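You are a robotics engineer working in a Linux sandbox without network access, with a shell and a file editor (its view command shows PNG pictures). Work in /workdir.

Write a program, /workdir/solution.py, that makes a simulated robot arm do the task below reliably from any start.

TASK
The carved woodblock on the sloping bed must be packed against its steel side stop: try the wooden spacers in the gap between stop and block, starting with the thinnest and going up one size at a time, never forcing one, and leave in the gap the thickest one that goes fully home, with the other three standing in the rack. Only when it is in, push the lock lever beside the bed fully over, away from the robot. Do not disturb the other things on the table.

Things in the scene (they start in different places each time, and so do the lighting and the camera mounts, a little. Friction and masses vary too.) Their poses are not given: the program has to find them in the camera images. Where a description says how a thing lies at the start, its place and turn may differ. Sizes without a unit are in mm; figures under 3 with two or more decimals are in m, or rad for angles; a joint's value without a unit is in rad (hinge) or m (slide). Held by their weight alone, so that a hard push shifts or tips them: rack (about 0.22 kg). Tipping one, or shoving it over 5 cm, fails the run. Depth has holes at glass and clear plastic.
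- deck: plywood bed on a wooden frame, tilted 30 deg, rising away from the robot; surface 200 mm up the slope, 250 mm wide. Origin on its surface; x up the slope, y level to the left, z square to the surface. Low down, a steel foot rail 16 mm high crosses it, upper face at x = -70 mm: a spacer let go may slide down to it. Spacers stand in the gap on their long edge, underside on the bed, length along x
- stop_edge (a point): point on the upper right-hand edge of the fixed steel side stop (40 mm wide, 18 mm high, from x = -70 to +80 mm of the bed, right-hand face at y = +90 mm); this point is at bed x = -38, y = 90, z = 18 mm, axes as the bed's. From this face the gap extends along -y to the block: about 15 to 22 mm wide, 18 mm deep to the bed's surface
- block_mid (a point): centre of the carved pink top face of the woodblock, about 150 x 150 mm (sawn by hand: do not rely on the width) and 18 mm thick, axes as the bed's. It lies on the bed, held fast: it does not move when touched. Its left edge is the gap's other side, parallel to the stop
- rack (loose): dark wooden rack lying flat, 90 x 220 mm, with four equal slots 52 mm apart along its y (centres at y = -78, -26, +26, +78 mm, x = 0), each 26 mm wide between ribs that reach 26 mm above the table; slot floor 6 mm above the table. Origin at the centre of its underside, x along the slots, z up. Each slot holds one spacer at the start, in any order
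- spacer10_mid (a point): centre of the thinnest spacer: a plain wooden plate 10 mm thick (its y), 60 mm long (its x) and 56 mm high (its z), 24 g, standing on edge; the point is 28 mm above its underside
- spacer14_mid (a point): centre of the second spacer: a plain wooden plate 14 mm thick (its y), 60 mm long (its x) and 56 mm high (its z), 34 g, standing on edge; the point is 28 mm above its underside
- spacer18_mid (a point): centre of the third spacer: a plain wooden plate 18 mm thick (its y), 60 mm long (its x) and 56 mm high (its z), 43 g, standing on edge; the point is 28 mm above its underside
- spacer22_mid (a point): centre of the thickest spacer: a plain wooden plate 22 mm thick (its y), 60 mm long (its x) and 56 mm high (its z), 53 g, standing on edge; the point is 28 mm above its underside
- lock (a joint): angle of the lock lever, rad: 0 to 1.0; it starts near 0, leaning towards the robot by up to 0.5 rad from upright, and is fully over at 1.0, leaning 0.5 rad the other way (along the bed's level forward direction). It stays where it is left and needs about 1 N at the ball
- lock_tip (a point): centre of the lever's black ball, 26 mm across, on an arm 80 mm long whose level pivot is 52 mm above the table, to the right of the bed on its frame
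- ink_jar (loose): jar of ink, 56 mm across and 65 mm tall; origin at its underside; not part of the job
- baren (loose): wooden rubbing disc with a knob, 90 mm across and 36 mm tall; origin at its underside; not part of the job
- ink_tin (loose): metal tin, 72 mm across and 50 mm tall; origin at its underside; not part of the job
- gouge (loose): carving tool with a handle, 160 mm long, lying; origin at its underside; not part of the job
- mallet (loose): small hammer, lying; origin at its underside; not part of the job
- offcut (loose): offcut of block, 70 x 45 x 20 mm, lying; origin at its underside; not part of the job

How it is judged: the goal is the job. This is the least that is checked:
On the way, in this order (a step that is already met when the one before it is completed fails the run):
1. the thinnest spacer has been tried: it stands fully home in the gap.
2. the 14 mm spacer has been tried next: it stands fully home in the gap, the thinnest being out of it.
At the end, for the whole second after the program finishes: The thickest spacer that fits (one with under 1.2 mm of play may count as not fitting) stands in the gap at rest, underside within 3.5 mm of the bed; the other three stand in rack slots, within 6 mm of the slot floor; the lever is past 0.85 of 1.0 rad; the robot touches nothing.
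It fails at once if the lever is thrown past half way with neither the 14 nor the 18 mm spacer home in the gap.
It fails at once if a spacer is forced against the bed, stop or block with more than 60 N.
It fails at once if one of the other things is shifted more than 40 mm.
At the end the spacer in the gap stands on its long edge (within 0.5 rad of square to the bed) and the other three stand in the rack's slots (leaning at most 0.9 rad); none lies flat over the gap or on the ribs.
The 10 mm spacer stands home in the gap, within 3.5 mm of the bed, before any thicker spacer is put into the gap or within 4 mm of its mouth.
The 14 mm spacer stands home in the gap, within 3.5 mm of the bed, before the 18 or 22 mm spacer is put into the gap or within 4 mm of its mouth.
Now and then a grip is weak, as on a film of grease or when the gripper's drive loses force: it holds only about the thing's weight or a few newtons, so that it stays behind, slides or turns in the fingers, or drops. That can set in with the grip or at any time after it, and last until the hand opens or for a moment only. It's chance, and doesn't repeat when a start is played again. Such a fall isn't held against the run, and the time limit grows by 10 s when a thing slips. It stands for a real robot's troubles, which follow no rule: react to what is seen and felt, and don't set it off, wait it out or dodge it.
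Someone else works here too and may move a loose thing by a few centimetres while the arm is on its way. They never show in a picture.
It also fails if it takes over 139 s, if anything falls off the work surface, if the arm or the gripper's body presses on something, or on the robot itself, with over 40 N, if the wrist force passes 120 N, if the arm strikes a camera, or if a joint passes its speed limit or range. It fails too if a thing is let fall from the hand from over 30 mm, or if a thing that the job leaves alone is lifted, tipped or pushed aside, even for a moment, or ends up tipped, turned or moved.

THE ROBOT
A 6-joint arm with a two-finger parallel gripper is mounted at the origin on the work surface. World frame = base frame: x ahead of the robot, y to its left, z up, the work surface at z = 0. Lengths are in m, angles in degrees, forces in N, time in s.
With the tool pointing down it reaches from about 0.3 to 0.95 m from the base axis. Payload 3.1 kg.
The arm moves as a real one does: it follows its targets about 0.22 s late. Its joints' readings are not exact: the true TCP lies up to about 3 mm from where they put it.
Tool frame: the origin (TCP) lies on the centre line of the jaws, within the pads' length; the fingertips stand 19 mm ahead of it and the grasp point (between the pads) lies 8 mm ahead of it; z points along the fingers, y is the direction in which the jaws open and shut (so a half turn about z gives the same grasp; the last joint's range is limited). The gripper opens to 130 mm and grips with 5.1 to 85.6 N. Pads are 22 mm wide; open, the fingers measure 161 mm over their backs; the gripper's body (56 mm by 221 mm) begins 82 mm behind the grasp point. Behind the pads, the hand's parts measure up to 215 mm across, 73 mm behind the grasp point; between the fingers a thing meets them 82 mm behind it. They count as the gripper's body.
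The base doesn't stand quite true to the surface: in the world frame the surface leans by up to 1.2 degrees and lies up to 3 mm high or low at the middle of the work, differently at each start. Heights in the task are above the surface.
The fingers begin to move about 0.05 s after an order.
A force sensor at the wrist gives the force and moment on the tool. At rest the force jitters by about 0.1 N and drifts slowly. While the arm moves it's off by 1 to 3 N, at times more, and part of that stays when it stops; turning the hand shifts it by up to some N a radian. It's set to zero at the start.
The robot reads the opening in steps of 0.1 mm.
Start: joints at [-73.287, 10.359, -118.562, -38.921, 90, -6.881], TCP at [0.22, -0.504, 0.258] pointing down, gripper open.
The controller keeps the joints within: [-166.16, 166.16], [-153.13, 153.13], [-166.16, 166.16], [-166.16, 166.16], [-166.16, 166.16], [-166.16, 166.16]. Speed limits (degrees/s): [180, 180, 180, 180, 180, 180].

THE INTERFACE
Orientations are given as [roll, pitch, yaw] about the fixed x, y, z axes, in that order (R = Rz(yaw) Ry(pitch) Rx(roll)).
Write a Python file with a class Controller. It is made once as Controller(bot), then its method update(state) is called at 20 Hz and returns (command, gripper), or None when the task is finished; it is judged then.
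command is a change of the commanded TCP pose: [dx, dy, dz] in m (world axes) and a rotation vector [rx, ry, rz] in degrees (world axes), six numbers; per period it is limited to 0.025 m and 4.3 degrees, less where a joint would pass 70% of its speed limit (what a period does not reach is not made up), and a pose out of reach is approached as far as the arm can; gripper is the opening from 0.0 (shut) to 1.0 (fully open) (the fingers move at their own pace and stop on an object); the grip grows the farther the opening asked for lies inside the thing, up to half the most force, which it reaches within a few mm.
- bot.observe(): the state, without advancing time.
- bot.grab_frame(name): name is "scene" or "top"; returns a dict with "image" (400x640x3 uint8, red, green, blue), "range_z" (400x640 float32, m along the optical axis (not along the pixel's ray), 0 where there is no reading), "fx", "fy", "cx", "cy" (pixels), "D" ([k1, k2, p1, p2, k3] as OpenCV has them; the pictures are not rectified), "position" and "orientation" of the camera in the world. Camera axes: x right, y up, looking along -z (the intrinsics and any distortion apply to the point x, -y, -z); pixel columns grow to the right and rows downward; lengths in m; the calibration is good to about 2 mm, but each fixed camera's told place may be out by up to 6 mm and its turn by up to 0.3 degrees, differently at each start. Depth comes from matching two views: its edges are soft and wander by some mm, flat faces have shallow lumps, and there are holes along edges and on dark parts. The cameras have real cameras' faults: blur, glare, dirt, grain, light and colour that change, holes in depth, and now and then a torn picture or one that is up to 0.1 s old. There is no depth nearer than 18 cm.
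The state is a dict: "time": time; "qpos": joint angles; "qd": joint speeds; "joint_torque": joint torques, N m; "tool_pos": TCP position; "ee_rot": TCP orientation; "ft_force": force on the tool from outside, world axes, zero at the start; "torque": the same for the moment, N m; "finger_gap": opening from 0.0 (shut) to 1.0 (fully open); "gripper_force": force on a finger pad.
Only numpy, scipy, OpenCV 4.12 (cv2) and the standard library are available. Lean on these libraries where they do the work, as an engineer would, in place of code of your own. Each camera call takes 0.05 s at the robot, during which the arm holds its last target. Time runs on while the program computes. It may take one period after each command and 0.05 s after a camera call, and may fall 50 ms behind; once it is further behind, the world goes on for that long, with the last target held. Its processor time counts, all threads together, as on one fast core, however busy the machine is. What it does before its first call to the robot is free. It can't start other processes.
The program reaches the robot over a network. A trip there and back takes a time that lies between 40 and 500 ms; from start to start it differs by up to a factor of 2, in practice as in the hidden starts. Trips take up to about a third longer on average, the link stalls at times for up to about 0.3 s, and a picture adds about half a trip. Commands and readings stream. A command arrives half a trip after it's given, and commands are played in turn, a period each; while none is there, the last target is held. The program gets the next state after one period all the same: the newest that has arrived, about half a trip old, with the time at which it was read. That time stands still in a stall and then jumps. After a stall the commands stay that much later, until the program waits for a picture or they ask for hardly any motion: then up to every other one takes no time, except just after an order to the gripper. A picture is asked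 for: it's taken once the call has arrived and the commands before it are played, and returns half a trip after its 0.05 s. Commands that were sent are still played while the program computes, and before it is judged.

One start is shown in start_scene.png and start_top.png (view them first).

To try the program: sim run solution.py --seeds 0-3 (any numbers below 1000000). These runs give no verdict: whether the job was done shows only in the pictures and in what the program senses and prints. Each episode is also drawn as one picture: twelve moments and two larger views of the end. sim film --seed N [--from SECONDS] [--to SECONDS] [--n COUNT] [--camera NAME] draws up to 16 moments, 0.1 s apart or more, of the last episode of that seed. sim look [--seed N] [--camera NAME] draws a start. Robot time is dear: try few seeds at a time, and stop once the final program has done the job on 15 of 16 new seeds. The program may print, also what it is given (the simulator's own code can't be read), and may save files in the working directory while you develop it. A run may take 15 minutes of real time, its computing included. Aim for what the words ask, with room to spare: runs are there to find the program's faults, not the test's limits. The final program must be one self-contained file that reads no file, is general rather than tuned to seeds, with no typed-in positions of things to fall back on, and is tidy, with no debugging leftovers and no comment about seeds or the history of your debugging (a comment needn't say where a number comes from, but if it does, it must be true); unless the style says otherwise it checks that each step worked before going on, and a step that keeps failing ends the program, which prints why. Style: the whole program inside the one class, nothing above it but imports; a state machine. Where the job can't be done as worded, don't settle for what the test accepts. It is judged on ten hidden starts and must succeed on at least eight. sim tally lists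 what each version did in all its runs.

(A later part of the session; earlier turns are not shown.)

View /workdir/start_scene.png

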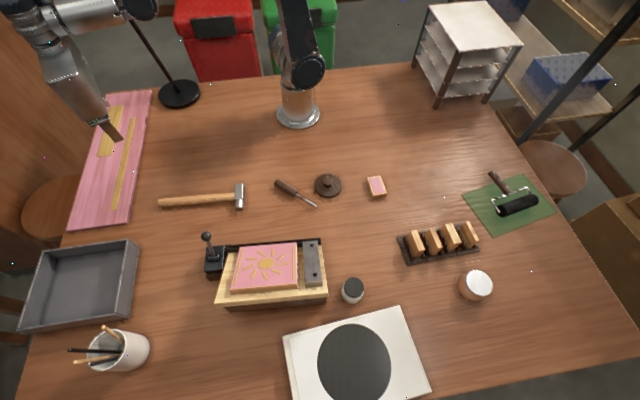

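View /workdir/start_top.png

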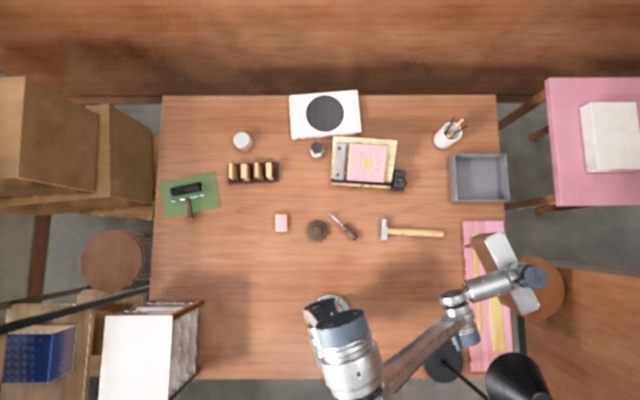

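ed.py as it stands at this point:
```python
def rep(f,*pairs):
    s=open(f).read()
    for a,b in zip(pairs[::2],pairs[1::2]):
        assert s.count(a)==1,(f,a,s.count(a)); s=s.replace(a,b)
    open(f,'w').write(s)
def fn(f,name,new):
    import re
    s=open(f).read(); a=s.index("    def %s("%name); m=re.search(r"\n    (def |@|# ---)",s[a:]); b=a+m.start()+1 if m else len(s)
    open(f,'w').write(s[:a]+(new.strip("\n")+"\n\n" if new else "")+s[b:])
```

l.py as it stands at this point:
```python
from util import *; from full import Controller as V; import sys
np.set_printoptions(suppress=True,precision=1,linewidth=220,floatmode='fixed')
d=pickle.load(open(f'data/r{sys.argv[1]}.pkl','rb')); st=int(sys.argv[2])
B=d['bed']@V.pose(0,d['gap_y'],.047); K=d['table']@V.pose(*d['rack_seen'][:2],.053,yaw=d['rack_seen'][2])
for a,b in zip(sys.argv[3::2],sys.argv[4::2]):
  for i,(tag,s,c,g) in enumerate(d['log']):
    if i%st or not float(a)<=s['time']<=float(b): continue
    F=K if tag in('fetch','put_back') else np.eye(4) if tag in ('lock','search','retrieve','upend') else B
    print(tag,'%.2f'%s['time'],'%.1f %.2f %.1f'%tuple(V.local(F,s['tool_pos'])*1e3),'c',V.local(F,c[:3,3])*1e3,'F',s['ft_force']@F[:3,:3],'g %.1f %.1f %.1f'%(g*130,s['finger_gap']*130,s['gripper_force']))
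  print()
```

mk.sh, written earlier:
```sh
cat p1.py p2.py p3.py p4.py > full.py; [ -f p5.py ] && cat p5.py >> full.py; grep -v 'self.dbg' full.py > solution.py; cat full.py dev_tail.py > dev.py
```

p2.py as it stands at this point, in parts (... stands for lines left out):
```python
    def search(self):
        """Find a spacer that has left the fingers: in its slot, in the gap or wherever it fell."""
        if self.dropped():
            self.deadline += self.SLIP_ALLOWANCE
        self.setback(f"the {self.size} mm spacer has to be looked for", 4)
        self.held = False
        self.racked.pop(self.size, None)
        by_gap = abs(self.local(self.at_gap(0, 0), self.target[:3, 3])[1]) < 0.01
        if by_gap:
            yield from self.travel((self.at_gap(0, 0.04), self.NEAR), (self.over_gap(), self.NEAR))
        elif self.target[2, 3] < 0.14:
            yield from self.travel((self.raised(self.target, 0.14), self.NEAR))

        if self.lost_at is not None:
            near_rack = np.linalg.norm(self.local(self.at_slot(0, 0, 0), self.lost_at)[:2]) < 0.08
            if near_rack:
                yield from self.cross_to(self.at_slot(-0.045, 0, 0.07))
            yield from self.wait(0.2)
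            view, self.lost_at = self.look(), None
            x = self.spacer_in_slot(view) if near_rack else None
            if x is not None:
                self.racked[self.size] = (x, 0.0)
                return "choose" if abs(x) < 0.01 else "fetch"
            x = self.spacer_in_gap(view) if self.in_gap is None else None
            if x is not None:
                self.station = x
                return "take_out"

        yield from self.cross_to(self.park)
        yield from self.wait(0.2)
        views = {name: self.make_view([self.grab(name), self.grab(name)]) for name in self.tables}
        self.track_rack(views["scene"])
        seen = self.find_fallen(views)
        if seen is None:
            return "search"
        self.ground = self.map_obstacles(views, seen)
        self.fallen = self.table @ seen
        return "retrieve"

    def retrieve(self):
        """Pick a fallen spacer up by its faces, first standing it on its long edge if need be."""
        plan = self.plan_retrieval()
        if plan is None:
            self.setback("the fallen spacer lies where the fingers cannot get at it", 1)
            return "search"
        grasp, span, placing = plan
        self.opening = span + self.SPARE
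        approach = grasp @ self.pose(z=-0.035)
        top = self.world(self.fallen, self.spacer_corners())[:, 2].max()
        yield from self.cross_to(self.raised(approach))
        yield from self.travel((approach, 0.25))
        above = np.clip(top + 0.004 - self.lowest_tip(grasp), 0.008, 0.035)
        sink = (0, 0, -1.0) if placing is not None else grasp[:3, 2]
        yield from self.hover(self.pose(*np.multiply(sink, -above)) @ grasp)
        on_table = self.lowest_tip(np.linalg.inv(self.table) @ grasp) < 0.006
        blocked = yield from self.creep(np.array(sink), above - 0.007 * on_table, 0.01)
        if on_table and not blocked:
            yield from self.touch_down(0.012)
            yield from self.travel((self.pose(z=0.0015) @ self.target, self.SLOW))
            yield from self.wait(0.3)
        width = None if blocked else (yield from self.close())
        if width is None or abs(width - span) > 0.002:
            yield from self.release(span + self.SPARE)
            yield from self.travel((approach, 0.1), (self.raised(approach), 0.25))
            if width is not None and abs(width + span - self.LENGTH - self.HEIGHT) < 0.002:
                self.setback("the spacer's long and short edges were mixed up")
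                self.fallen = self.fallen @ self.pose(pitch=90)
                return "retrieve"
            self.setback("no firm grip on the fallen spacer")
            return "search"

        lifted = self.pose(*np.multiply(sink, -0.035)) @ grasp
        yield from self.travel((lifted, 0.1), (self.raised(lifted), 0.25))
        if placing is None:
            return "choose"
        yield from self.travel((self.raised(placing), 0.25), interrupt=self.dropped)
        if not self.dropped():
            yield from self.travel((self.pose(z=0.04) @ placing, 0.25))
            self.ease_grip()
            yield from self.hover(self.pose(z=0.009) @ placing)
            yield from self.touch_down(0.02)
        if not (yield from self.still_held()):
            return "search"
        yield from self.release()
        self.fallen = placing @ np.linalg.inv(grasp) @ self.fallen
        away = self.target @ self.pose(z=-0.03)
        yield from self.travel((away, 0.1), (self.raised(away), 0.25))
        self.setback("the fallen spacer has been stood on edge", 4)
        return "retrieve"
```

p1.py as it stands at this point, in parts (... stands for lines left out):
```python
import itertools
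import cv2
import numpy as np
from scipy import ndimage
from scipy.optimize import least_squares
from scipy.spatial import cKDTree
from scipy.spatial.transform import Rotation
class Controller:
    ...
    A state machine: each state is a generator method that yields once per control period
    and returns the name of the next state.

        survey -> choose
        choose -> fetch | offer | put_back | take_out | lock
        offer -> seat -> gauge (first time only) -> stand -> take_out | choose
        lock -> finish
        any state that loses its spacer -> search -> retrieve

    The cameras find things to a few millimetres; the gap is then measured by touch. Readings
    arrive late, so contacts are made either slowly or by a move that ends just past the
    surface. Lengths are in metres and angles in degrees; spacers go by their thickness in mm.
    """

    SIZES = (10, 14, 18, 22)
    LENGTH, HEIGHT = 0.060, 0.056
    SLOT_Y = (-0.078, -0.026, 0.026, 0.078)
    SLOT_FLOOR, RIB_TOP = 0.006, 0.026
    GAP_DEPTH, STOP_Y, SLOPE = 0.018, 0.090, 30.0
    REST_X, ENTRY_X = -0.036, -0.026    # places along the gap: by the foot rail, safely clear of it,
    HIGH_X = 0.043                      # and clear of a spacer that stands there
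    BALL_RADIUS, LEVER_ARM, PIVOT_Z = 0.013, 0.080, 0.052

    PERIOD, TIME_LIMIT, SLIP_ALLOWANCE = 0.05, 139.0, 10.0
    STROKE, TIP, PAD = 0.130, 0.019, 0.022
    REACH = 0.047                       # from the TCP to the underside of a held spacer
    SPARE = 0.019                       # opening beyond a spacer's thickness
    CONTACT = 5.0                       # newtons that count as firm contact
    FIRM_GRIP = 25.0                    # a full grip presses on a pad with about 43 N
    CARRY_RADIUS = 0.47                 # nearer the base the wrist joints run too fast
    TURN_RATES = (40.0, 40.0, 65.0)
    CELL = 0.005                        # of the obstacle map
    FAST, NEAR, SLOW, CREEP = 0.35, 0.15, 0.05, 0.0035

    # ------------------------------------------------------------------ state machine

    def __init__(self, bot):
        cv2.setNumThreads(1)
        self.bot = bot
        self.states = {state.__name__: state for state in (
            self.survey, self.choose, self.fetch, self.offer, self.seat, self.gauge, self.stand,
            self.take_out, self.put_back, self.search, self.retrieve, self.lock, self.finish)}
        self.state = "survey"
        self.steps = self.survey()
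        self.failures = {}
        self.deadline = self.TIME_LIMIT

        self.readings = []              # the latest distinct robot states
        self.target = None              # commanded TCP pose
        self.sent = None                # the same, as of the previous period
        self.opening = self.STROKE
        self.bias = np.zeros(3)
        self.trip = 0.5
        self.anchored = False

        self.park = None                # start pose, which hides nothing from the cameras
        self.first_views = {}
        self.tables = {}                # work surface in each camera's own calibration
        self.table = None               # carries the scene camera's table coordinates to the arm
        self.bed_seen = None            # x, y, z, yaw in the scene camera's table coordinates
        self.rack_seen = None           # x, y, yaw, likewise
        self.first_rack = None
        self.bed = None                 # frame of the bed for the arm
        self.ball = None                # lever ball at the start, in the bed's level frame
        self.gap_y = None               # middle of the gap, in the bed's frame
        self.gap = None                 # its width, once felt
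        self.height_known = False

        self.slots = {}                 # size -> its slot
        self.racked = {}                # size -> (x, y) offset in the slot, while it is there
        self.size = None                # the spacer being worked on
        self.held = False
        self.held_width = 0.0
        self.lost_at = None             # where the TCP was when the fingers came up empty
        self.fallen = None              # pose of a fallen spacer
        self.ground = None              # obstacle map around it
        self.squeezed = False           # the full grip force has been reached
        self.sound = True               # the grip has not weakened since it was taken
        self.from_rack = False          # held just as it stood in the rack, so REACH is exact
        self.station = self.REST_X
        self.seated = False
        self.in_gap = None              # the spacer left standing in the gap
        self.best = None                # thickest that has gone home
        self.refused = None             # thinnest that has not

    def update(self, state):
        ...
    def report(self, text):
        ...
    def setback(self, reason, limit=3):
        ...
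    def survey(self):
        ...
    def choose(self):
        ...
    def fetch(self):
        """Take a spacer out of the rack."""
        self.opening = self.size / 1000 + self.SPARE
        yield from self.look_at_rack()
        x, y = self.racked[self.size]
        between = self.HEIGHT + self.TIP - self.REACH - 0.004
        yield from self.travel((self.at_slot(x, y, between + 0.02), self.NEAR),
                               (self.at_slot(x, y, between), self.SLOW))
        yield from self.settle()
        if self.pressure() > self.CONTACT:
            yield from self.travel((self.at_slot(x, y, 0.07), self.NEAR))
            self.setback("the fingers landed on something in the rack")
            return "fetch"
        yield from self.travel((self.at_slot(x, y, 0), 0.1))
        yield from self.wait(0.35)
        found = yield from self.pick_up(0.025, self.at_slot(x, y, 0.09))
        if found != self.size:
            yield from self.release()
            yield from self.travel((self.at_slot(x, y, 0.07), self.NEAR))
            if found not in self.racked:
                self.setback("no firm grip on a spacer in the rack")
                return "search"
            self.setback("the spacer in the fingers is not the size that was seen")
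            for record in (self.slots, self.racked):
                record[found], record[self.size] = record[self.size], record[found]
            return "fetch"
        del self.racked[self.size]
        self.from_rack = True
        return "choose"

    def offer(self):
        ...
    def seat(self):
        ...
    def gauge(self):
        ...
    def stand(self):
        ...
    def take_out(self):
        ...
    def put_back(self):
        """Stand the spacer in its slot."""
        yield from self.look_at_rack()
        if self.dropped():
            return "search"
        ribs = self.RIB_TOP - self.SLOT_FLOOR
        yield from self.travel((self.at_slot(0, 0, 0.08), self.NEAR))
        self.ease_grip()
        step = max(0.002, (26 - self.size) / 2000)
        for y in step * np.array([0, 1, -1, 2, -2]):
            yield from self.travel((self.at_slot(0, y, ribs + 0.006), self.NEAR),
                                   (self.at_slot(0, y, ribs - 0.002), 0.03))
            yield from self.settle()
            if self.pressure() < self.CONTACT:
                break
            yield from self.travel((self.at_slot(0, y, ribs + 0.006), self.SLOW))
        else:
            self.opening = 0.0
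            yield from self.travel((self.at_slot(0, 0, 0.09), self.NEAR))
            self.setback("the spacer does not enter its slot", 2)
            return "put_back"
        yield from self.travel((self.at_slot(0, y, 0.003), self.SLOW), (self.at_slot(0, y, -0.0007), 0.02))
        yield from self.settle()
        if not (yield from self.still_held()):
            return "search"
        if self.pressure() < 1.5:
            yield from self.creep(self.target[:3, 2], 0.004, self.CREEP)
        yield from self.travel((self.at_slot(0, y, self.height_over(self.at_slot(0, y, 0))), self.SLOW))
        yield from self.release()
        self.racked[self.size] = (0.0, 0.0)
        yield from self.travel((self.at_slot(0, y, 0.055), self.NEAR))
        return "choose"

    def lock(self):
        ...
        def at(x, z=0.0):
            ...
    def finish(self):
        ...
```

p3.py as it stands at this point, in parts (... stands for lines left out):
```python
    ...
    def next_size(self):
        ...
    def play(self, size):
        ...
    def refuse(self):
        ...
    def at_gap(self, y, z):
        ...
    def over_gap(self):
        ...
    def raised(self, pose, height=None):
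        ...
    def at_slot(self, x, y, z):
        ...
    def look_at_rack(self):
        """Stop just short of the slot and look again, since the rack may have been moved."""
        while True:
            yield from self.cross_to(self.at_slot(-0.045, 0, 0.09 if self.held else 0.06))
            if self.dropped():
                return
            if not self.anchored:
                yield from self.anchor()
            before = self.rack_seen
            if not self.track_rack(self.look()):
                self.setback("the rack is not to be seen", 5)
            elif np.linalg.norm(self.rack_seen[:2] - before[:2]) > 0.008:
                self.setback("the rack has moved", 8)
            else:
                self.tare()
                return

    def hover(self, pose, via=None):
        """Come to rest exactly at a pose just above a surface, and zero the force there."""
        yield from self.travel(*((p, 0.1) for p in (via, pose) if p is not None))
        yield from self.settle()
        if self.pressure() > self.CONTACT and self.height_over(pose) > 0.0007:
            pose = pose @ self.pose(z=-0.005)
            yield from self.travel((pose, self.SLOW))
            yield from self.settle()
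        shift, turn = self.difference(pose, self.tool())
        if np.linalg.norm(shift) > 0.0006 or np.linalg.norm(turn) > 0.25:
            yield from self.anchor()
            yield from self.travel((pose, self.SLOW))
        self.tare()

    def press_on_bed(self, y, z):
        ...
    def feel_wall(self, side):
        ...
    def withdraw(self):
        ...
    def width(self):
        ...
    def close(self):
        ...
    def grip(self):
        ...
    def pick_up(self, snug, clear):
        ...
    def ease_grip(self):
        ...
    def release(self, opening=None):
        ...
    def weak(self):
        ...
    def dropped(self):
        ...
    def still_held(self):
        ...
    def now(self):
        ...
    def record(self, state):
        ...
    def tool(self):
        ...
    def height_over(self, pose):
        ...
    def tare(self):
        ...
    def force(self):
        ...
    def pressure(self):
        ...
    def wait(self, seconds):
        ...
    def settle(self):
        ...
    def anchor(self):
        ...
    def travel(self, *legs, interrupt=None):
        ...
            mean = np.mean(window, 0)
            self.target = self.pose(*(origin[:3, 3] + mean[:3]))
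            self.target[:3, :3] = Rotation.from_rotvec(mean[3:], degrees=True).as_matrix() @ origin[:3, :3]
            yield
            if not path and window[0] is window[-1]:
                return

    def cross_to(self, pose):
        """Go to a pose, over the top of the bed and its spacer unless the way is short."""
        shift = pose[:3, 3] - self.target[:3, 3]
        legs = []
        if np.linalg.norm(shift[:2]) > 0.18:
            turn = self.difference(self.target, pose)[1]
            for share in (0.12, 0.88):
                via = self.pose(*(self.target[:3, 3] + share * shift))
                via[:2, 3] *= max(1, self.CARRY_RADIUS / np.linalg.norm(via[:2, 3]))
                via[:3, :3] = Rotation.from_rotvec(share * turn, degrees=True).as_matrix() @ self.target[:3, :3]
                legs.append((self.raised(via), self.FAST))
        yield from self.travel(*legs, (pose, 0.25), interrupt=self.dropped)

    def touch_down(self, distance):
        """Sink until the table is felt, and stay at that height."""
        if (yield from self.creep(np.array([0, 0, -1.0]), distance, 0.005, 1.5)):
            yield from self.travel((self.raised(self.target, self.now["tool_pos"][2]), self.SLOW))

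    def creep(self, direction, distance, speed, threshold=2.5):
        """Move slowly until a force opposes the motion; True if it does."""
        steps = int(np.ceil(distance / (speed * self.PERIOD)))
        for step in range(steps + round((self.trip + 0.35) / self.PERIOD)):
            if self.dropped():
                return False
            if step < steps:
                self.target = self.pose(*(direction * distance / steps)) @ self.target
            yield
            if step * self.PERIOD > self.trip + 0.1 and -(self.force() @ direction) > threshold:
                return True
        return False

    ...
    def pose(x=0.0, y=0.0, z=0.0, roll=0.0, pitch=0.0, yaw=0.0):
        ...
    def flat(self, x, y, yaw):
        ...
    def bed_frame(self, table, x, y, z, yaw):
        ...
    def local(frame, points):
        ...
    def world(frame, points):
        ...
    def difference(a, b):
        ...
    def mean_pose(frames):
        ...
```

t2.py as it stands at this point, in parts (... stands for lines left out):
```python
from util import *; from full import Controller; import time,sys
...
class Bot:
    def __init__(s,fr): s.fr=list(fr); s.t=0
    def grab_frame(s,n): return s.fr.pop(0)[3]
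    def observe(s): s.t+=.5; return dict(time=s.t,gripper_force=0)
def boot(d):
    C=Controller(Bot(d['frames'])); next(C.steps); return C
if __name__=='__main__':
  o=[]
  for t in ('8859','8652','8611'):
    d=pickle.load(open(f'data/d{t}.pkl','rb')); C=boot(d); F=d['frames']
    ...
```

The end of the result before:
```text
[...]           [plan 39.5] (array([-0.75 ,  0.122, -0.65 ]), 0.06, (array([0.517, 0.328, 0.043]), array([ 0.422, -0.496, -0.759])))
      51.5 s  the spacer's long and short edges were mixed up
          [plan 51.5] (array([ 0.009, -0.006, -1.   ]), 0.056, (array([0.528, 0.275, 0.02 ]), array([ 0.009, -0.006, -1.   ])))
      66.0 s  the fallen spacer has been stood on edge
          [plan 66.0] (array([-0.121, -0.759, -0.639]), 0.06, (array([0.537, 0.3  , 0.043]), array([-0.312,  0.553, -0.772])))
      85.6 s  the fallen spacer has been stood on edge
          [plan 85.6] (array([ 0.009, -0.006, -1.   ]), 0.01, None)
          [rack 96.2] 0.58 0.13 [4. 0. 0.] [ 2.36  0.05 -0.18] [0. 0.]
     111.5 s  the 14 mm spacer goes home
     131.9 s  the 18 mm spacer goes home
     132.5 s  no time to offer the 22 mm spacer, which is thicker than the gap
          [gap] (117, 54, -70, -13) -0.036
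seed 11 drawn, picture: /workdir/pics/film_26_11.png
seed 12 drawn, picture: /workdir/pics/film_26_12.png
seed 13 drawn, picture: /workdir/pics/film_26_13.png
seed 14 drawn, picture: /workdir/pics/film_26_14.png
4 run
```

```bash
cd /workdir; python3 - <<'E'
from ed import *
fn('p2.py','retrieve','''
    def retrieve(self):
        """Take hold of a fallen spacer: by its faces if it stands on its long edge, else as it allows."""
        plan = self.plan_retrieval()
        if plan is None:
            self.setback("the fallen spacer lies where the fingers cannot get at it", 1)
            return "search"
        grasp, span, self.placing = plan
        self.opening = span + self.SPARE
        approach = grasp @ self.pose(z=-0.035)
        yield from self.hop_to(approach)

        sink = grasp[:3, 2] if self.placing is None else np.array([0, 0, -1.0])
        top = self.world(self.fallen, self.spacer_corners())[:, 2].max()
        above = np.clip(top + 0.003 - self.lowest_tip(grasp), 0.008, 0.035)
        feel_table = not self.table_felt and self.lowest_tip(np.linalg.inv(self.table) @ grasp) < 0.006
        yield from self.hover(self.pose(*-above * sink) @ grasp)
        blocked = yield from self.creep(sink, above - 0.003 * feel_table, 0.01, linger=not feel_table)
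        if feel_table and not blocked and (yield from self.creep(sink, 0.012, 0.004, 1.5)):
            error = self.now["tool_pos"][2] - grasp[2, 3] + self.lowest_tip(np.linalg.inv(self.table) @ grasp)
            self.table_felt, self.table_error = True, error
            grasp = self.pose(z=error) @ grasp
            yield from self.travel((grasp, self.SLOW))
            yield from self.wait(0.3)
        width = None if blocked else (yield from self.close())
        if width is not None and abs(width - span) < 0.002:
            yield from self.travel((self.pose(*-0.035 * sink) @ grasp, 0.1))
            if self.placing is not None:
                self.fallen = self.placing @ np.linalg.inv(plan[0]) @ self.fallen
                return "set_down"
            yield from self.travel((self.raised(self.target), 0.25))
            return "choose"

        yield from self.release(span + self.SPARE)
        yield from self.travel((approach, 0.1))
        if width is not None and abs(width + span - self.LENGTH - self.HEIGHT) < 0.002:
            self.setback("the spacer's long and short edges were mixed up")
            self.fallen = self.fallen @ self.pose(pitch=90)
            return "retrieve"
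        self.setback("no firm grip on the fallen spacer")
        return "search"

    def set_down(self):
        """Put a retrieved spacer on open ground, turned so that it can be gripped better."""
        self.setback("the fallen spacer needs another grip", 4)
        placing = self.pose(z=self.table_error) @ self.placing
        on_edge = abs(self.fallen[2, 1]) < 0.5
        yield from self.hop_to(self.pose(z=0.02) @ placing)
        self.ease_grip()
        if not (yield from self.still_held()):
            return "search"
        yield from self.hover(self.pose(z=0.007) @ placing)
        yield from self.travel((self.pose(z=-0.0025 if on_edge else 0.001) @ placing, 0.03))
        yield from self.wait(0.35)
        if self.dropped():
            return "search"
        yield from self.release()
        yield from self.travel((placing @ self.pose(z=-0.03), self.NEAR))
        return "retrieve"
''')
rep('p2.py',"""        self.opening = span + self.SPARE
""","""        tip_height = self.lowest_tip(np.linalg.inv(self.table) @ grasp)
        top = self.local(self.table, self.world(self.fallen, self.spacer_corners()))[:, 2].max()
        grasp = self.pose(z=self.table_error) @ grasp
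        self.opening = span + self.SPARE
""","""        top = self.world(self.fallen, self.spacer_corners())[:, 2].max()
""","","0.003 - self.lowest_tip(grasp)","0.003 - tip_height",
"and self.lowest_tip(np.linalg.inv(self.table) @ grasp) < 0.006","and tip_height < 0.006",
"grasp[2, 3] + self.lowest_tip(np.linalg.inv(self.table) @ grasp)","grasp[2, 3] + tip_height",
"""        by_gap = abs(self.local(self.at_gap(0, 0), self.target[:3, 3])[1]) < 0.01
        if by_gap:
""","""        if (abs(self.local(self.at_gap(0, 0), self.target[:3, 3])) < (0.03, 0.015, 0.04)).all():
""",
"""            yield from self.travel((self.at_gap(0, 0.04), self.NEAR), (self.over_gap(), self.NEAR))
        elif self.target[2, 3] < 0.14:
            yield from self.travel((self.raised(self.target, 0.14), self.NEAR))
""","""            yield from self.travel((self.at_gap(0, 0.035), self.NEAR), (self.over_gap(), self.NEAR))
        else:
            yield from self.travel((self.raised(self.target, 0.14), 0.25))
""",
"        yield from self.cross_to(self.park)\n","        yield from self.travel((self.raised(self.target), 0.25))\n        yield from self.cross_to(self.park)\n",
"""                return "choose" if abs(x) < 0.01 else "fetch\"""","""                return "choose" if abs(x) < 0.012 else "fetch\"""")
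rep('p1.py',"self.search, self.retrieve, self.lock, self.finish)}","self.search, self.retrieve, self.set_down,\n            self.lock, self.finish)}",
"-> search -> retrieve","-> search -> retrieve <-> set_down",
"obstacle map around it\n","obstacle map around it\n        self.placing = None             # tool pose at which to set it down\n        self.table_felt = False\n        self.table_error = 0.0          # height of the table as felt, over that seen\n",
"CARRY_RADIUS = 0.47","CARRY_RADIUS = 0.46","(40.0, 40.0, 65.0)","(45.0, 45.0, 70.0)")
fn('p3.py','cross_to','''
    def cross_to(self, pose):
        """Go to a pose; a long way leads over the top of everything, with the hand mostly upright."""
        shift, turn = self.difference(self.target, pose)
        legs = []
        if np.linalg.norm(shift[:2]) > 0.18:
            for share in (0.12, 0.5, 0.88):
                tilt = share ** 2.5 if pose[2, 2] > self.target[2, 2] else 1 - (1 - share) ** 2.5
                part = turn * share if np.linalg.norm(turn) > 60 else turn * (tilt, tilt, share)
                via = self.pose(*(self.target[:3, 3] + share * shift))
                via[:2, 3] *= max(1, self.CARRY_RADIUS / np.linalg.norm(via[:2, 3]))
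                via[:3, :3] = Rotation.from_rotvec(part, degrees=True).as_matrix() @ self.target[:3, :3]
                legs.append((self.raised(via), self.FAST))
        yield from self.travel(*legs, (pose, 0.25), interrupt=self.dropped)

    def hop_to(self, pose):
        """Go up, across and down to a pose, only as high as the obstacle map requires."""
        ends = self.local(self.table, np.array([self.target[:3, 3], pose[:3, 3]]))
        (i0, i1), (j0, j1) = self.cells(np.array([ends.min(0) - 0.08, ends.max(0) + 0.08]))
        height = np.clip(self.ground[i0:i1, j0:j1].max() + 0.07, 0.12, self.raised(pose)[2, 3])
        if self.target[2, 3] > height + 0.02:
            yield from self.cross_to(self.raised(pose))
        yield from self.travel((self.raised(self.target, height), 0.25), (self.raised(pose, height), 0.3),
                               (pose, 0.2), interrupt=self.dropped)
''')
rep('p3.py',"threshold=2.5):","threshold=2.5, linger=True):","steps + round(","steps + linger * round(",
'"""Move slowly until a force opposes the motion; True if it does."""','"""Move slowly until a force opposes the motion; True if it does. linger awaits late readings."""')
E
sh mk.sh
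cat > t3.py <<'E'
from t2 import *
for t in ('8859','8652','8611'):
    d=pickle.load(open(f'data/d{t}.pkl','rb')); C=boot(d); F=d['frames']
    ks=[i for i,f in enumerate(F) if f[1]=='top'][3::2]
    for size,k in zip(C.SIZES,ks):
        C.size=size; del C.racked[size]
        V={'scene':C.make_view([F[k-3][3],F[k-1][3]]),'top':C.make_view([F[k-2][3],F[k][3]])}
        S=C.find_fallen(V)
        if S is not None:
          print(t,size,S[2,:3],C.dbg2[-1],end=' ')
          for n in V:
            def m(k):
                h=np.array([k[3],size/1000,k[4]])/2
                return [(C.tables[n]@S@C.pose(k[0],0,k[1],pitch=k[2]),-h,h,0)]
            k,mf=C.fit_model(V[n],m,[0,0,0,.058,.058],[.001,.001,2,.002,.002],[.003,.003,6,.004,.004],3); print(k[3:]*1e3,end=' ')
          print()
        for n in V: C.first_views[n]=V[n]
E
python3 t3.py
```

```text
   2.5 s  spacers from right to left: [14, 22, 10, 18]
8859 14 [-0.  1.  0.] [0.183, 0.081] [61.83 54.26] [59.35 53.54] 
8859 18 [-0.  1. -0.] [0.159, 0.15] [58.54 60.03] [58.78 59.24] 
8859 22 [0. 0. 1.] [0.458, 0.48] [57.12 56.34] [57.48 59.32] 
   2.5 s  spacers from right to left: [22, 14, 18, 10]
8652 10 [-0.06  0.05  1.  ] [0.38, 0.782] [68.07 62.47] [60.9  56.14] 
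8652 14 [-0.01  0.08  1.  ] [0.706, 0.77] [58.34 58.81] [62.36 58.45] 
8652 18 [-0.43  0.9   0.1 ] [0.124, 0.174] [56.91 55.82] [65.55 60.33] 
   2.5 s  spacers from right to left: [14, 22, 10, 18]
8611 10 [-0.  1.  0.] [0.167, 0.289] [59.8  56.74] [56.61 54.25] 
8611 14 [ 0.  1. -0.] [0.235, 0.281] [58.56 57.15] [57.88 54.5 ] 
8611 18 [-0.  0.  1.] [0.288, 0.338] [60.41 51.5 ] [61.62 55.78] 
8611 22 [0. 1. 0.] [0.114, 0.202] [61.6  56.14] [55.23 58.03]
```

```bash
cd /workdir; python3 - <<'E'
from ed import *
rep('p1.py',"""        yield from self.look_at_rack()
        x, y = self.racked[self.size]
""","""        view = yield from self.look_at_rack()
        x, y = self.racked[self.size]
        seen = self.spacer_in_slot(view)
        if seen is None or abs(seen - x) > 0.012:
            x = self.spacer_in_slot(self.look())
            if x is None:
                return "search"
""",
"""        if self.pressure() < 1.5:
            yield from self.creep(self.target[:3, 2], 0.004, self.CREEP)
        yield from self.travel((self.at_slot(0, y, self.height_over(self.at_slot(0, y, 0))), self.SLOW))
        yield from self.release()
        self.racked[self.size] = (0.0, 0.0)
        yield from self.travel((self.at_slot(0, y, 0.055), self.NEAR))
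        return "choose\"""","""        felt = self.pressure() > 1.5 or (yield from self.creep(self.target[:3, 2], 0.005, self.CREEP))
        height = self.height_over(self.at_slot(0, y, 0))
        yield from self.travel((self.at_slot(0, y, height), self.SLOW))
        yield from self.release()
        yield from self.travel((self.at_slot(0, y, 0.055), self.NEAR))
        if not felt or height > 0.005:
            self.lost_at = self.target[:3, 3]
            return "search"
        self.racked[self.size] = (0.0, 0.0)
        return "choose\"""")
rep('p3.py',"""            if not self.track_rack(self.look()):""","""            view = self.look()
            if not self.track_rack(view):""","""                self.tare()
                return
""","""                self.tare()
                return view
""","""            if self.dropped():
                return
""","""            if self.dropped():
                return None
""")
E
sh mk.sh
cat > t4.py <<'E'
from t2 import *
import glob
rng=np.random.default_rng(0); bad=0;n=0; errs=[]
for p in sorted(glob.glob('data/r*.pkl')):
    d=pickle.load(open(p,'rb')); C=boot(d); r0=C.rack_seen.copy()
    for st,name,t,f,size,racked in d['frames']:
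        if st not in('fetch','put_back'): continue
        v=C.make_view([f]); C.size=size
        if st=='fetch':
            C.rack_seen=r0; C.dbg=None; x=C.spacer_in_slot(v); print('   ',size,C.dbg,x and round((x-racked[size][0])*1e3),end='')
        for k in range(2):
            a=rng.uniform(0,6.3); m=rng.uniform(.015,.05)
            C.racked=dict(racked); C.rack_seen=r0+[m*np.cos(a),m*np.sin(a),rng.uniform(-12,12)]
            ok=C.track_rack(v); e=(C.rack_seen-r0)*[1e3,1e3,1]; n+=1; errs.append(e)
            if not ok or abs(e).max()>5: bad+=1; print('BAD',p,st,t,ok,e,C.dbg)
    print()
print(bad,n,np.mean(errs,0),np.std(errs,0))
E
OPENBLAS_NUM_THREADS=1 python3 t4.py | grep -v 'right to left'; sim run dev.py --seeds 15-18
```

```text
    10 (115, 54, -30, 30) 0    14 (126, 56, -32, 25) -1    18 (144, 57, -32, 29) -1    22 (140, 56, -34, 27) 1
    10 (98, 55, -38, 21) -3    14 (111, 57, -40, 27) -3
    10 (124, 54, -34, 33) -3
    10 (93, 53, -25, 28) 2    14 (93, 56, -26, 27) 1    18 (133, 56, -35, 24) -1    22 (126, 57, -32, 30) -1
    10 (95, 53, -31, 27) -1    14 (102, 56, -40, 29) -4    18 (129, 54, -28, 29) 3
    10 (122, 55, -29, 26) 0    14 (127, 55, -36, 24) -2    18 (134, 56, -29, 23) 1    22 (137, 56, -28, 32) 1
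    10 (114, 55, -29, 28) 0    14 (174, 56, -34, 24) 0

    10 (77, 53, -21, 28) 4    14 (105, 55, -45, 25) -8    18 (126, 57, -33, 30) -1    22 (92, 57, -31, 28) 1
    10 (69, 54, -36, 22) -4

    10 (73, 52, -29, 23) -1    14 (112, 55, -33, 28) -3    18 (102, 56, -24, 31) 3    22 (101, 56, -30, 28) -1BAD data/r8726.pkl put_back 88.0333 True [ 9.26 -1.02 -5.47] (0.2727564573287964, 0.3318876647470276, array([-12.,  12., -20.]), array([-18.12,  14.88, -14.2 ]), array([0., 0.]))
BAD data/r8726.pkl put_back 88.0333 False [ -7.29 -24.21   6.42] (0.26685160398483276, 0.37241853212187487, array([ 24.,  20., -20.]), array([ 18.35,  22.84, -13.33]), array([0., 0.]))


2 96 [-0.5  -0.18 -0.09] [1.8  2.52 1.02]
seed 15: ran (106.74 s, 2.45 s of it while the program computed)
  peaks (forces smoothed over 0.04 s; joint_speed as a share of its limit): {'wrist_N': 28.29, 'joint_speed': 0.66}
  printed:
       2.8 s  spacers from right to left: [10, 22, 18, 14]
      30.5 s  the gap is 18.3 mm wide, -1.4 mm and +0.21 deg from where it was seen
      32.5 s  the 10 mm spacer goes home
          [rack 43.1] 0.53 0.11 [ 0. -4.  0.] [ 0.68 -0.9  -0.24] [-4.87 -0.16]
      56.5 s  the 14 mm spacer goes home
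          [rack 66.4] 0.51 0.11 [ 0. -4.  0.] [ 0.38 -1.56  0.11] [-5.79  1.76]
      76.7 s  the 18 mm spacer does not go in
          [rack 84.9] 0.5 0.09 [ 0. -4.  0.] [ 0.29 -0.77 -0.18] [-7.09 -0.56]
      96.8 s  the 14 mm spacer goes home
          [gap] (100, 55, -75, -12) -0.036
     104.0 s  the lever is at its stop; its ball moved 65 mm
     105.1 s  done: the block is packed with the 14 mm spacer and locked
          [0.8466 trip 0.36 (0N) survey@0.0 (0N) fetch@4.1 (4N) offer@12.9 (4N) seat@20.7 (4N) gauge@22.9 (14N) seat@30.6 (11N) stand@31.7 (12N) take_out@32.6 (2N) put_back@34.0 (13N) fetch@41.6 (4N) offer@47.4 (5N) seat@53.6 (5N) stand@55.6 (13N) take_out@56.6 (2N) put_back@58.0 (7N) fetch@65.3 (4N) offer@70.4 (9N) put_back@76.7 (7N) fetch@83.8 (5N) offer@88.9 (5N) seat@94.6 (12N) stand@96.0 (12N) lock@97.4 (30N) finish@103.3 (2N) None@105.1 ]
seed 16: ran (100.45 s, 2.08 s of it while the program computed)
  peaks (forces smoothed over 0.04 s; joint_speed as a share of its limit): {'wrist_N': 17.91, 'joint_speed': 0.67}
  printed:
       2.0 s  spacers from right to left: [14, 18, 22, 10]
          [weak 22.7 gauge F=1.3]
      26.6 s  the spacer gave way in the fingers: taking hold again
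          [weak 31.3 gauge F=2.3]
      34.5 s  the spacer gave way in the fingers: taking hold again
      43.4 s  the gap is 17.8 mm wide, +0.0 mm and +0.35 deg from where it was seen
      45.2 s  the 10 mm spacer goes home
          [rack 55.0] 0.48 0.17 [4. 0. 0.] [ 0.7  -0.74  0.25] [-5.7   2.02]
      66.8 s  the 14 mm spacer goes home
      82.3 s  the 18 mm spacer does not go in
          [gap] (76, 54, -71, -12) -0.036
      98.5 s  the lever is at its stop; its ball moved 71 mm
      98.9 s  done: the block is packed with the 14 mm spacer and locked
          [0.8740 trip 0.24 (0N) survey@0.0 (0N) fetch@3.1 (6N) offer@12.1 (9N) seat@19.7 (5N) gauge@22.1 (13N) stand@25.9 (9N) seat@27.4 (15N) gauge@28.4 (15N) stand@33.8 (9N) seat@35.3 (15N) gauge@36.3 (16N) seat@43.6 (14N) stand@44.5 (16N) take_out@45.3 (5N) put_back@46.6 (14N) fetch@53.7 (8N) offer@59.1 (7N) seat@64.2 (5N) stand@66.1 (10N) fetch@67.4 (7N) offer@73.6 (6N) seat@80.3 (18N) put_back@82.3 (7N) lock@89.6 (17N) finish@98.0 (4N) None@98.9 ]
seed 17: ran (105.87 s, 2.4 s of it while the program computed)
  peaks (forces smoothed over 0.04 s; joint_speed as a share of its limit): {'wrist_N': 19.03, 'joint_speed': 0.36}
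  printed:
       2.4 s  spacers from right to left: [14, 18, 10, 22]
      30.1 s  the gap is 18.9 mm wide, -2.7 mm and +0.08 deg from where it was seen
      32.0 s  the 10 mm spacer goes home
      52.5 s  the 14 mm spacer goes home
      73.8 s  the 18 mm spacer goes home
      86.8 s  the 22 mm spacer does not go in
          [rack 89.5] 0.23 0.29 [ 0. -4. -5.] [-1.81 -1.78  0.21] [0. 0.]
          [gap] (126, 57, -72, -12) -0.036
     103.8 s  the lever is at its stop; its ball moved 68 mm
     104.2 s  done: the block is packed with the 18 mm spacer and locked
          [0.8569 trip 0.31 (0N) survey@0.0 (0N) fetch@3.6 (4N) offer@12.7 (6N) seat@19.6 (4N) gauge@22.0 (16N) seat@30.2 (12N) stand@31.2 (13N) take_out@32.2 (2N) put_back@33.5 (7N) fetch@40.8 (4N) offer@46.1 (6N) seat@50.3 (12N) stand@51.7 (13N) take_out@52.6 (2N) put_back@53.9 (7N) fetch@60.9 (4N) offer@66.1 (5N) seat@71.7 (12N) stand@73.1 (13N) fetch@74.4 (6N) offer@81.4 (10N) put_back@86.8 (7N) lock@94.2 (20N) finish@103.3 (2N) None@104.2 ]
seed 18: ran (118.89 s, 2.75 s of it while the program computed)
  peaks (forces smoothed over 0.04 s; joint_speed as a share of its limit): {'wrist_N': 20.79, 'joint_speed': 0.64}
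  printed:
       2.7 s  spacers from right to left: [14, 22, 10, 18]
      31.2 s  the gap is 20.1 mm wide, -2.3 mm and +0.36 deg from where it was seen
      33.2 s  the 10 mm spacer goes home
          [rack 43.3] 0.51 0.09 [4. 0. 0.] [-0.78  0.64 -0.01] [-4.36 -1.36]
          [weak 48.8 offer F=5.2]
      55.4 s  the 14 mm spacer goes home
      77.3 s  the 18 mm spacer goes home
          [weak 83.8 fetch F=5.7]
      86.0 s  the 22 mm spacer has to be looked for
      99.3 s  the 22 mm spacer does not go in
          [rack 101.5] 0.48 0.11 [12. -4. -5.] [-2.15 -1.38 -0.87] [0. 0.]
          [gap] (96, 56, -73, -13) -0.036
     116.8 s  the lever is at its stop; its ball moved 78 mm
     117.2 s  done: the block is packed with the 18 mm spacer and locked
          [0.8471 trip 0.34 (0N) survey@0.0 (0N) fetch@3.9 (7N) offer@12.9 (5N) seat@20.6 (4N) gauge@22.9 (15N) seat@31.4 (8N) stand@32.5 (9N) take_out@33.4 (5N) put_back@34.8 (14N) fetch@42.0 (4N) offer@47.5 (5N) seat@52.8 (6N) stand@54.6 (10N) take_out@55.5 (5N) put_back@57.0 (19N) fetch@63.8 (5N) offer@69.3 (7N) seat@74.7 (6N) stand@76.5 (11N) fetch@77.9 (6N) offer@85.9 (3N) search@86.0 (4N) fetch@86.7 (5N) offer@92.5 (14N) put_back@99.3 (15N) lock@107.0 (20N) finish@116.3 (3N) None@117.2 ]
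seed 15 drawn, picture: /workdir/pics/film_30_15.png
seed 16 drawn, picture: /workdir/pics/film_30_16.png
seed 17 drawn, picture: /workdir/pics/film_30_17.png
seed 18 drawn, picture: /workdir/pics/film_30_18.png
4 run
```

```bash
cd /workdir; python3 l.py 8740 4 62 66.2 76.5 82.6; python3 l.py 8471 4 50 54.6 | cut -c1-90;  python3 l.py 8466 3 101.5 103.3
```

View /workdir/pics/film_30_16.png

```text
offer 62.09 -24.8 -2.62 22.7 c [-26.0  -0.0  24.0] F [ 3.5  2.3 -0.2] g 13.7 13.9 9.2
offer 62.29 -25.0 -2.51 22.7 c [-26.0  -0.0  24.0] F [ 3.4  2.0 -0.1] g 13.7 13.9 9.2
offer 62.49 -25.1 -2.48 22.7 c [-26.0  -0.0  24.0] F [ 3.5  2.2 -0.2] g 13.7 13.9 9.2
offer 62.69 -25.1 -2.47 22.7 c [-26.0  -0.0  24.0] F [ 3.6  2.3 -0.0] g 13.7 13.9 9.2
offer 62.89 -25.1 -2.46 22.7 c [-26.0  -0.0  24.0] F [ 3.6  2.1 -0.2] g 13.7 13.9 9.2
offer 63.08 -25.1 -2.46 22.7 c [-25.9  -0.4  23.8] F [ 3.7  2.1 -0.2] g 13.7 13.9 9.2
offer 63.29 -25.1 -2.46 22.7 c [-26.0  -0.0  20.3] F [ 3.6  2.1 -0.1] g 13.7 13.9 9.2
offer 63.48 -25.4 -1.39 23.2 c [-26.0   0.0  16.8] F [ 3.7  2.1 -0.1] g 13.7 13.9 9.2
offer 63.69 -26.4 -0.01 22.4 c [-26.0  -0.0  16.5] F [ 3.6  2.1 -0.0] g 13.7 13.9 9.2
offer 63.88 -26.7 0.16 18.7 c [-26.0  -0.0  16.5] F [ 3.5  2.2 -0.2] g 13.7 13.9 9.2
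offer 64.08 -26.3 0.04 16.9 c [-26.0  -0.0  16.5] F [ 3.3  2.2 -0.2] g 13.7 13.9 9.2
seat 64.29 -26.1 -0.01 16.6 c [-27.0  -0.0  11.9] F [ 3.5  2.2 -0.3] g 13.7 13.9 9.2
seat 64.48 -26.0 -0.02 16.5 c [-33.5  -0.0   4.6] F [ 3.5  2.3 -0.1] g 13.7 13.9 9.2
seat 64.68 -26.2 -0.02 14.8 c [-36.0   0.0  -0.5] F [3.8 2.1 0.0] g 13.7 13.9 9.2
seat 64.89 -30.2 0.13 8.1 c [-36.0   0.0  -1.5] F [ 3.6  2.3 -0.1] g 13.7 13.9 9.2
seat 65.08 -34.6 0.41 2.1 c [-36.0   0.0  -1.5] F [3.6 2.5 0.1] g 13.7 13.9 9.2
seat 65.28 -36.1 0.43 -0.7 c [-36.0   0.0  -1.5] F [ 3.7  2.3 -0.1] g 13.7 13.9 9.2
seat 65.48 -36.0 0.09 -1.3 c [-36.0   0.0  -1.8] F [ 3.5  2.2 -0.3] g 13.7 13.9 9.2
seat 65.69 -36.0 -0.03 -1.4 c [-36.0   0.0  -2.5] F [ 3.5  2.3 -0.3] g 13.7 13.9 9.2
seat 65.88 -36.0 -0.06 -1.6 c [-36.0   0.0  -3.2] F [ 3.4  2.3 -0.2] g 13.7 13.9 9.2
seat 66.09 -35.9 -0.10 -2.0 c [-36.0   0.0  -3.5] F [2.9 2.6 2.0] g 13.7 13.9 8.7

offer 76.51 41.2 -4.80 22.0 c [43.0  0.0 24.0] F [ 3.5  2.3 -0.2] g 17.7 18.0 11.0
offer 76.70 41.2 -4.68 21.9 c [43.0  0.0 24.0] F [ 3.4  2.2 -0.1] g 17.7 18.0 11.0
offer 76.91 41.2 -4.65 21.9 c [43.0  0.0 24.0] F [ 3.3  2.1 -0.2] g 17.7 18.0 11.0
offer 77.11 41.3 -4.65 21.9 c [43.0  0.0 24.0] F [ 3.4  2.2 -0.1] g 17.7 18.0 11.0
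offer 77.30 41.3 -4.64 21.9 c [43.0  0.0 24.0] F [ 3.3  2.2 -0.0] g 17.7 18.0 11.0
offer 77.50 41.3 -4.64 21.9 c [43.0  0.0 24.0] F [ 3.4  2.2 -0.1] g 17.7 18.0 11.0
offer 77.70 41.3 -4.64 21.9 c [43.0  0.0 24.0] F [ 3.3  2.2 -0.1] g 17.7 18.0 11.0
offer 77.91 41.3 -4.64 21.9 c [41.8 -3.1 22.6] F [ 3.4  2.1 -0.1] g 17.7 18.0 11.0
offer 78.11 41.2 -4.64 21.9 c [43.0  0.0 23.3] F [ 3.4  2.2 -0.1] g 17.7 18.0 11.0
offer 78.31 41.4 -3.88 21.7 c [43.0  0.0 18.2] F [ 3.7  2.2 -0.7] g 17.7 18.0 11.0
offer 78.50 42.5 -1.05 22.9 c [43.0  0.0 16.5] F [4.0 2.3 0.0] g 17.7 18.0 11.0
offer 78.71 43.7 -0.15 21.2 c [43.0  0.0 16.5] F [ 3.8  2.4 -0.3] g 17.7 18.0 11.0
offer 78.90 42.8 -0.03 17.5 c [43.0  0.0 16.5] F [ 3.5  1.9 -0.4] g 17.7 18.0 11.0
offer 79.11 42.9 -0.05 16.6 c [43.0  0.0 16.3] F [ 3.4  2.1 -0.2] g 17.7 18.0 11.0
offer 79.31 43.0 -0.05 16.5 c [43.0  0.0 15.7] F [ 3.6  2.0 -0.2] g 17.7 18.0 11.0
offer 79.51 43.0 -0.04 16.4 c [43.0  0.0 15.0] F [ 3.3  2.0 -0.2] g 17.7 18.0 11.0
offer 79.71 43.0 -0.04 16.0 c [43.0  0.0 14.5] F [ 3.7  2.0 -0.2] g 17.7 18.0 11.0
offer 79.91 43.0 -0.11 15.4 c [43.0  0.0 14.5] F [3.4 1.9 0.2] g 17.7 18.0 10.8
offer 80.10 43.0 -0.02 14.8 c [43.0  0.0 14.5] F [3.4 2.2 0.3] g 17.7 18.0 10.2
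seat 80.31 43.0 -0.01 14.6 c [43.0  0.0 13.7] F [3.4 2.4 0.7] g 17.7 18.0 9.8
seat 80.51 43.1 -0.01 14.5 c [43.0  0.0  5.1] F [3.3 2.4 0.9] g 17.7 17.8 9.6
seat 80.71 43.0 -0.01 14.3 c [43.0  0.0 -0.6] F [3.4 2.7 1.0] g 17.7 17.8 9.6
seat 80.91 43.5 0.04 9.6 c [43.0  0.0 -1.5] F [2.8 2.9 6.5] g 17.7 17.8 9.6
seat 81.11 44.0 0.10 3.4 c [43.0  0.0 -1.5] F [ 2.4  3.1 12.2] g 17.7 17.8 9.6
seat 81.31 44.2 0.13 0.6 c [43.0  0.0 -1.5] F [ 2.3  3.2 13.7] g 17.7 17.8 9.6
seat 81.51 44.3 0.13 0.0 c [43.0  0.0  0.2] F [ 2.1  3.3 13.9] g 0.0 17.8 9.6
seat 81.70 44.3 0.13 -0.0 c [43.0  0.0  9.8] F [ 1.9  3.5 14.7] g 0.0 17.8 9.6
seat 81.91 44.3 0.12 -0.0 c [43.3 -0.0 21.5] F [ 2.8  3.3 11.7] g 0.0 17.7 42.8
seat 82.10 43.6 0.12 2.4 c [54.0 -0.3 47.8] F [  6.5   0.5 -13.4] g 0.0 17.7 42.8
put_back 82.31 -70.9 -280.30 106.5 c [ -79.0 -277.5  155.7] F [ 4.6  0.4 -2.4] g 0.0 17.7 42.8
put_back 82.50 -75.1 -279.10 126.3 c [ -76.7 -260.5  154.8] F [4.7 1.5 2.3] g 0.0 17.7 42.8

offer 50.10 -24.0 -2.72 24.1 c [-26.0   0.0  24.0] F [ 1.4 -2.6 -1.6] g 13.7 13.9 8.8
offer 50.30 -24.8 -1.40 22.8 c [-26.0   0.0  24.0] F [ 1.4 -2.8 -1.7] g 13.7 13.9 8.8
offer 50.50 -25.1 -1.35 22.6 c [-26.0   0.0  24.0] F [ 1.6 -2.0 -1.9] g 13.7 13.9 8.8
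offer 50.70 -25.1 -1.57 22.5 c [-26.0   0.0  24.0] F [ 1.6 -2.5 -1.7] g 13.7 13.9 8.8
offer 50.89 -25.4 -2.06 22.6 c [-26.0   0.0  24.0] F [ 1.7 -2.4 -1.6] g 13.7 13.9 8.8
offer 51.09 -25.6 -2.28 22.6 c [-26.0   0.0  24.0] F [ 1.7 -2.7 -1.7] g 13.7 13.9 8.8
offer 51.30 -25.7 -2.33 22.6 c [-26.0   0.0  24.0] F [ 1.8 -2.7 -1.7] g 13.7 13.9 8.8
offer 51.50 -25.8 -2.34 22.6 c [-26.0  -0.4  23.8] F [ 1.8 -2.6 -1.7] g 13.7 13.9 8.8
offer 51.69 -25.8 -2.33 22.6 c [-26.0  -0.0  20.3] F [ 1.7 -2.7 -1.6] g 13.7 13.9 8.8
offer 51.89 -25.8 -2.34 22.6 c [-26.0  -0.0  16.8] F [ 1.8 -2.5 -1.6] g 13.7 13.9 8.8
offer 52.10 -26.2 -1.74 23.0 c [-26.0   0.0  16.5] F [ 1.7 -2.8 -1.5] g 13.7 13.9 8.8
offer 52.30 -26.3 -0.29 21.7 c [-26.0   0.0  16.5] F [ 1.7 -2.4 -1.6] g 13.7 13.9 8.8
offer 52.50 -26.5 0.05 17.7 c [-26.0   0.0  16.5] F [ 1.6 -2.7 -1.9] g 13.7 13.9 8.8
offer 52.70 -26.3 0.09 16.6 c [-26.0   0.0  16.5] F [ 1.6 -2.8 -1.9] g 13.7 13.9 8.8
seat 52.90 -26.1 0.08 16.5 c [-28.4   0.0  10.0] F [ 1.5 -2.8 -1.8] g 13.7 13.9 8.8
seat 53.09 -26.1 0.06 16.5 c [-34.9  -0.0   3.0] F [ 1.4 -2.6 -1.7] g 13.7 13.9 8.8
seat 53.30 -26.0 0.05 16.0 c [-36.0   0.0  -1.2] F [ 1.9 -2.8 -1.3] g 13.7 13.9 8.8
seat 53.49 -28.2 0.04 11.1 c [-36.0   0.0  -1.5] F [ 1.7 -2.7 -2.0] g 13.7 13.9 8.8
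seat 53.69 -33.5 0.26 4.2 c [-36.0   0.0  -1.5] F [ 1.7 -2.8 -1.4] g 13.7 13.9 8.8
seat 53.90 -35.8 0.14 -0.2 c [-36.0   0.0  -1.5] F [ 1.5 -3.1 -1.7] g 13.7 13.9 8.8
seat 54.09 -35.9 0.05 -1.1 c [-36.0  -0.0  -1.7] F [ 0.9 -2.7  0.1] g 13.7 13.9 8.8
seat 54.30 -35.9 0.05 -1.2 c [-36.0  -0.0  -2.3] F [-0.1 -2.3  2.7] g 13.7 13.9 8.8
seat 54.50 -35.9 0.05 -1.2 c [-36.0  -0.0  -3.0] F [-0.5 -2.4  4.5] g 13.7 13.9 8.8

lock 101.56 445.2 -351.55 118.9 c [ 452.7 -359.2  123.4] F [-2.6  0.0 -1.5] g 8.0 8.0 0.5
lock 101.71 450.7 -352.15 119.0 c [ 453.6 -359.4  123.4] F [-3.4 -0.6 -0.7] g 8.0 8.0 0.6
lock 101.86 452.8 -352.54 119.1 c [ 454.5 -359.6  123.4] F [-3.4  0.1 -0.5] g 8.0 8.0 0.6
lock 102.01 454.0 -352.84 119.2 c [ 455.4 -359.7  123.4] F [-3.3  0.0 -1.0] g 8.0 8.0 0.6
lock 102.16 454.7 -353.07 119.2 c [ 456.3 -359.9  123.4] F [-5.3  1.3  0.7] g 8.0 8.0 1.6
lock 102.31 454.9 -353.24 119.0 c [ 450.4 -358.8  123.4] F [-9.7  4.4  4.8] g 8.0 7.9 3.6
lock 102.45 455.1 -353.37 118.9 c [ 437.9 -356.6  126.1] F [-13.2   7.1   8.1] g 8.0 7.9 5.3
lock 102.61 455.2 -353.50 118.8 c [ 429.6 -355.3  141.0] F [-17.1  10.3  12.2] g 8.0 7.9 7.3
lock 102.75 455.4 -353.57 118.7 c [ 419.2 -353.8  162.1] F [-21.2  12.2  15.7] g 8.0 7.9 9.4
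lock 102.91 455.4 -353.59 118.7 c [ 393.0 -349.4  181.2] F [-21.0  12.5  16.5] g 8.0 7.9 9.5
lock 103.05 452.7 -352.71 119.2 c [ 373.8 -346.1  192.2] F [-1.8 -1.0  0.2] g 8.0 7.9 0.0
lock 103.21 442.2 -350.98 125.7 c [ 371.6 -345.7  193.4] F [-3.2 -0.3 -0.1] g 8.0 8.0 0.0
```

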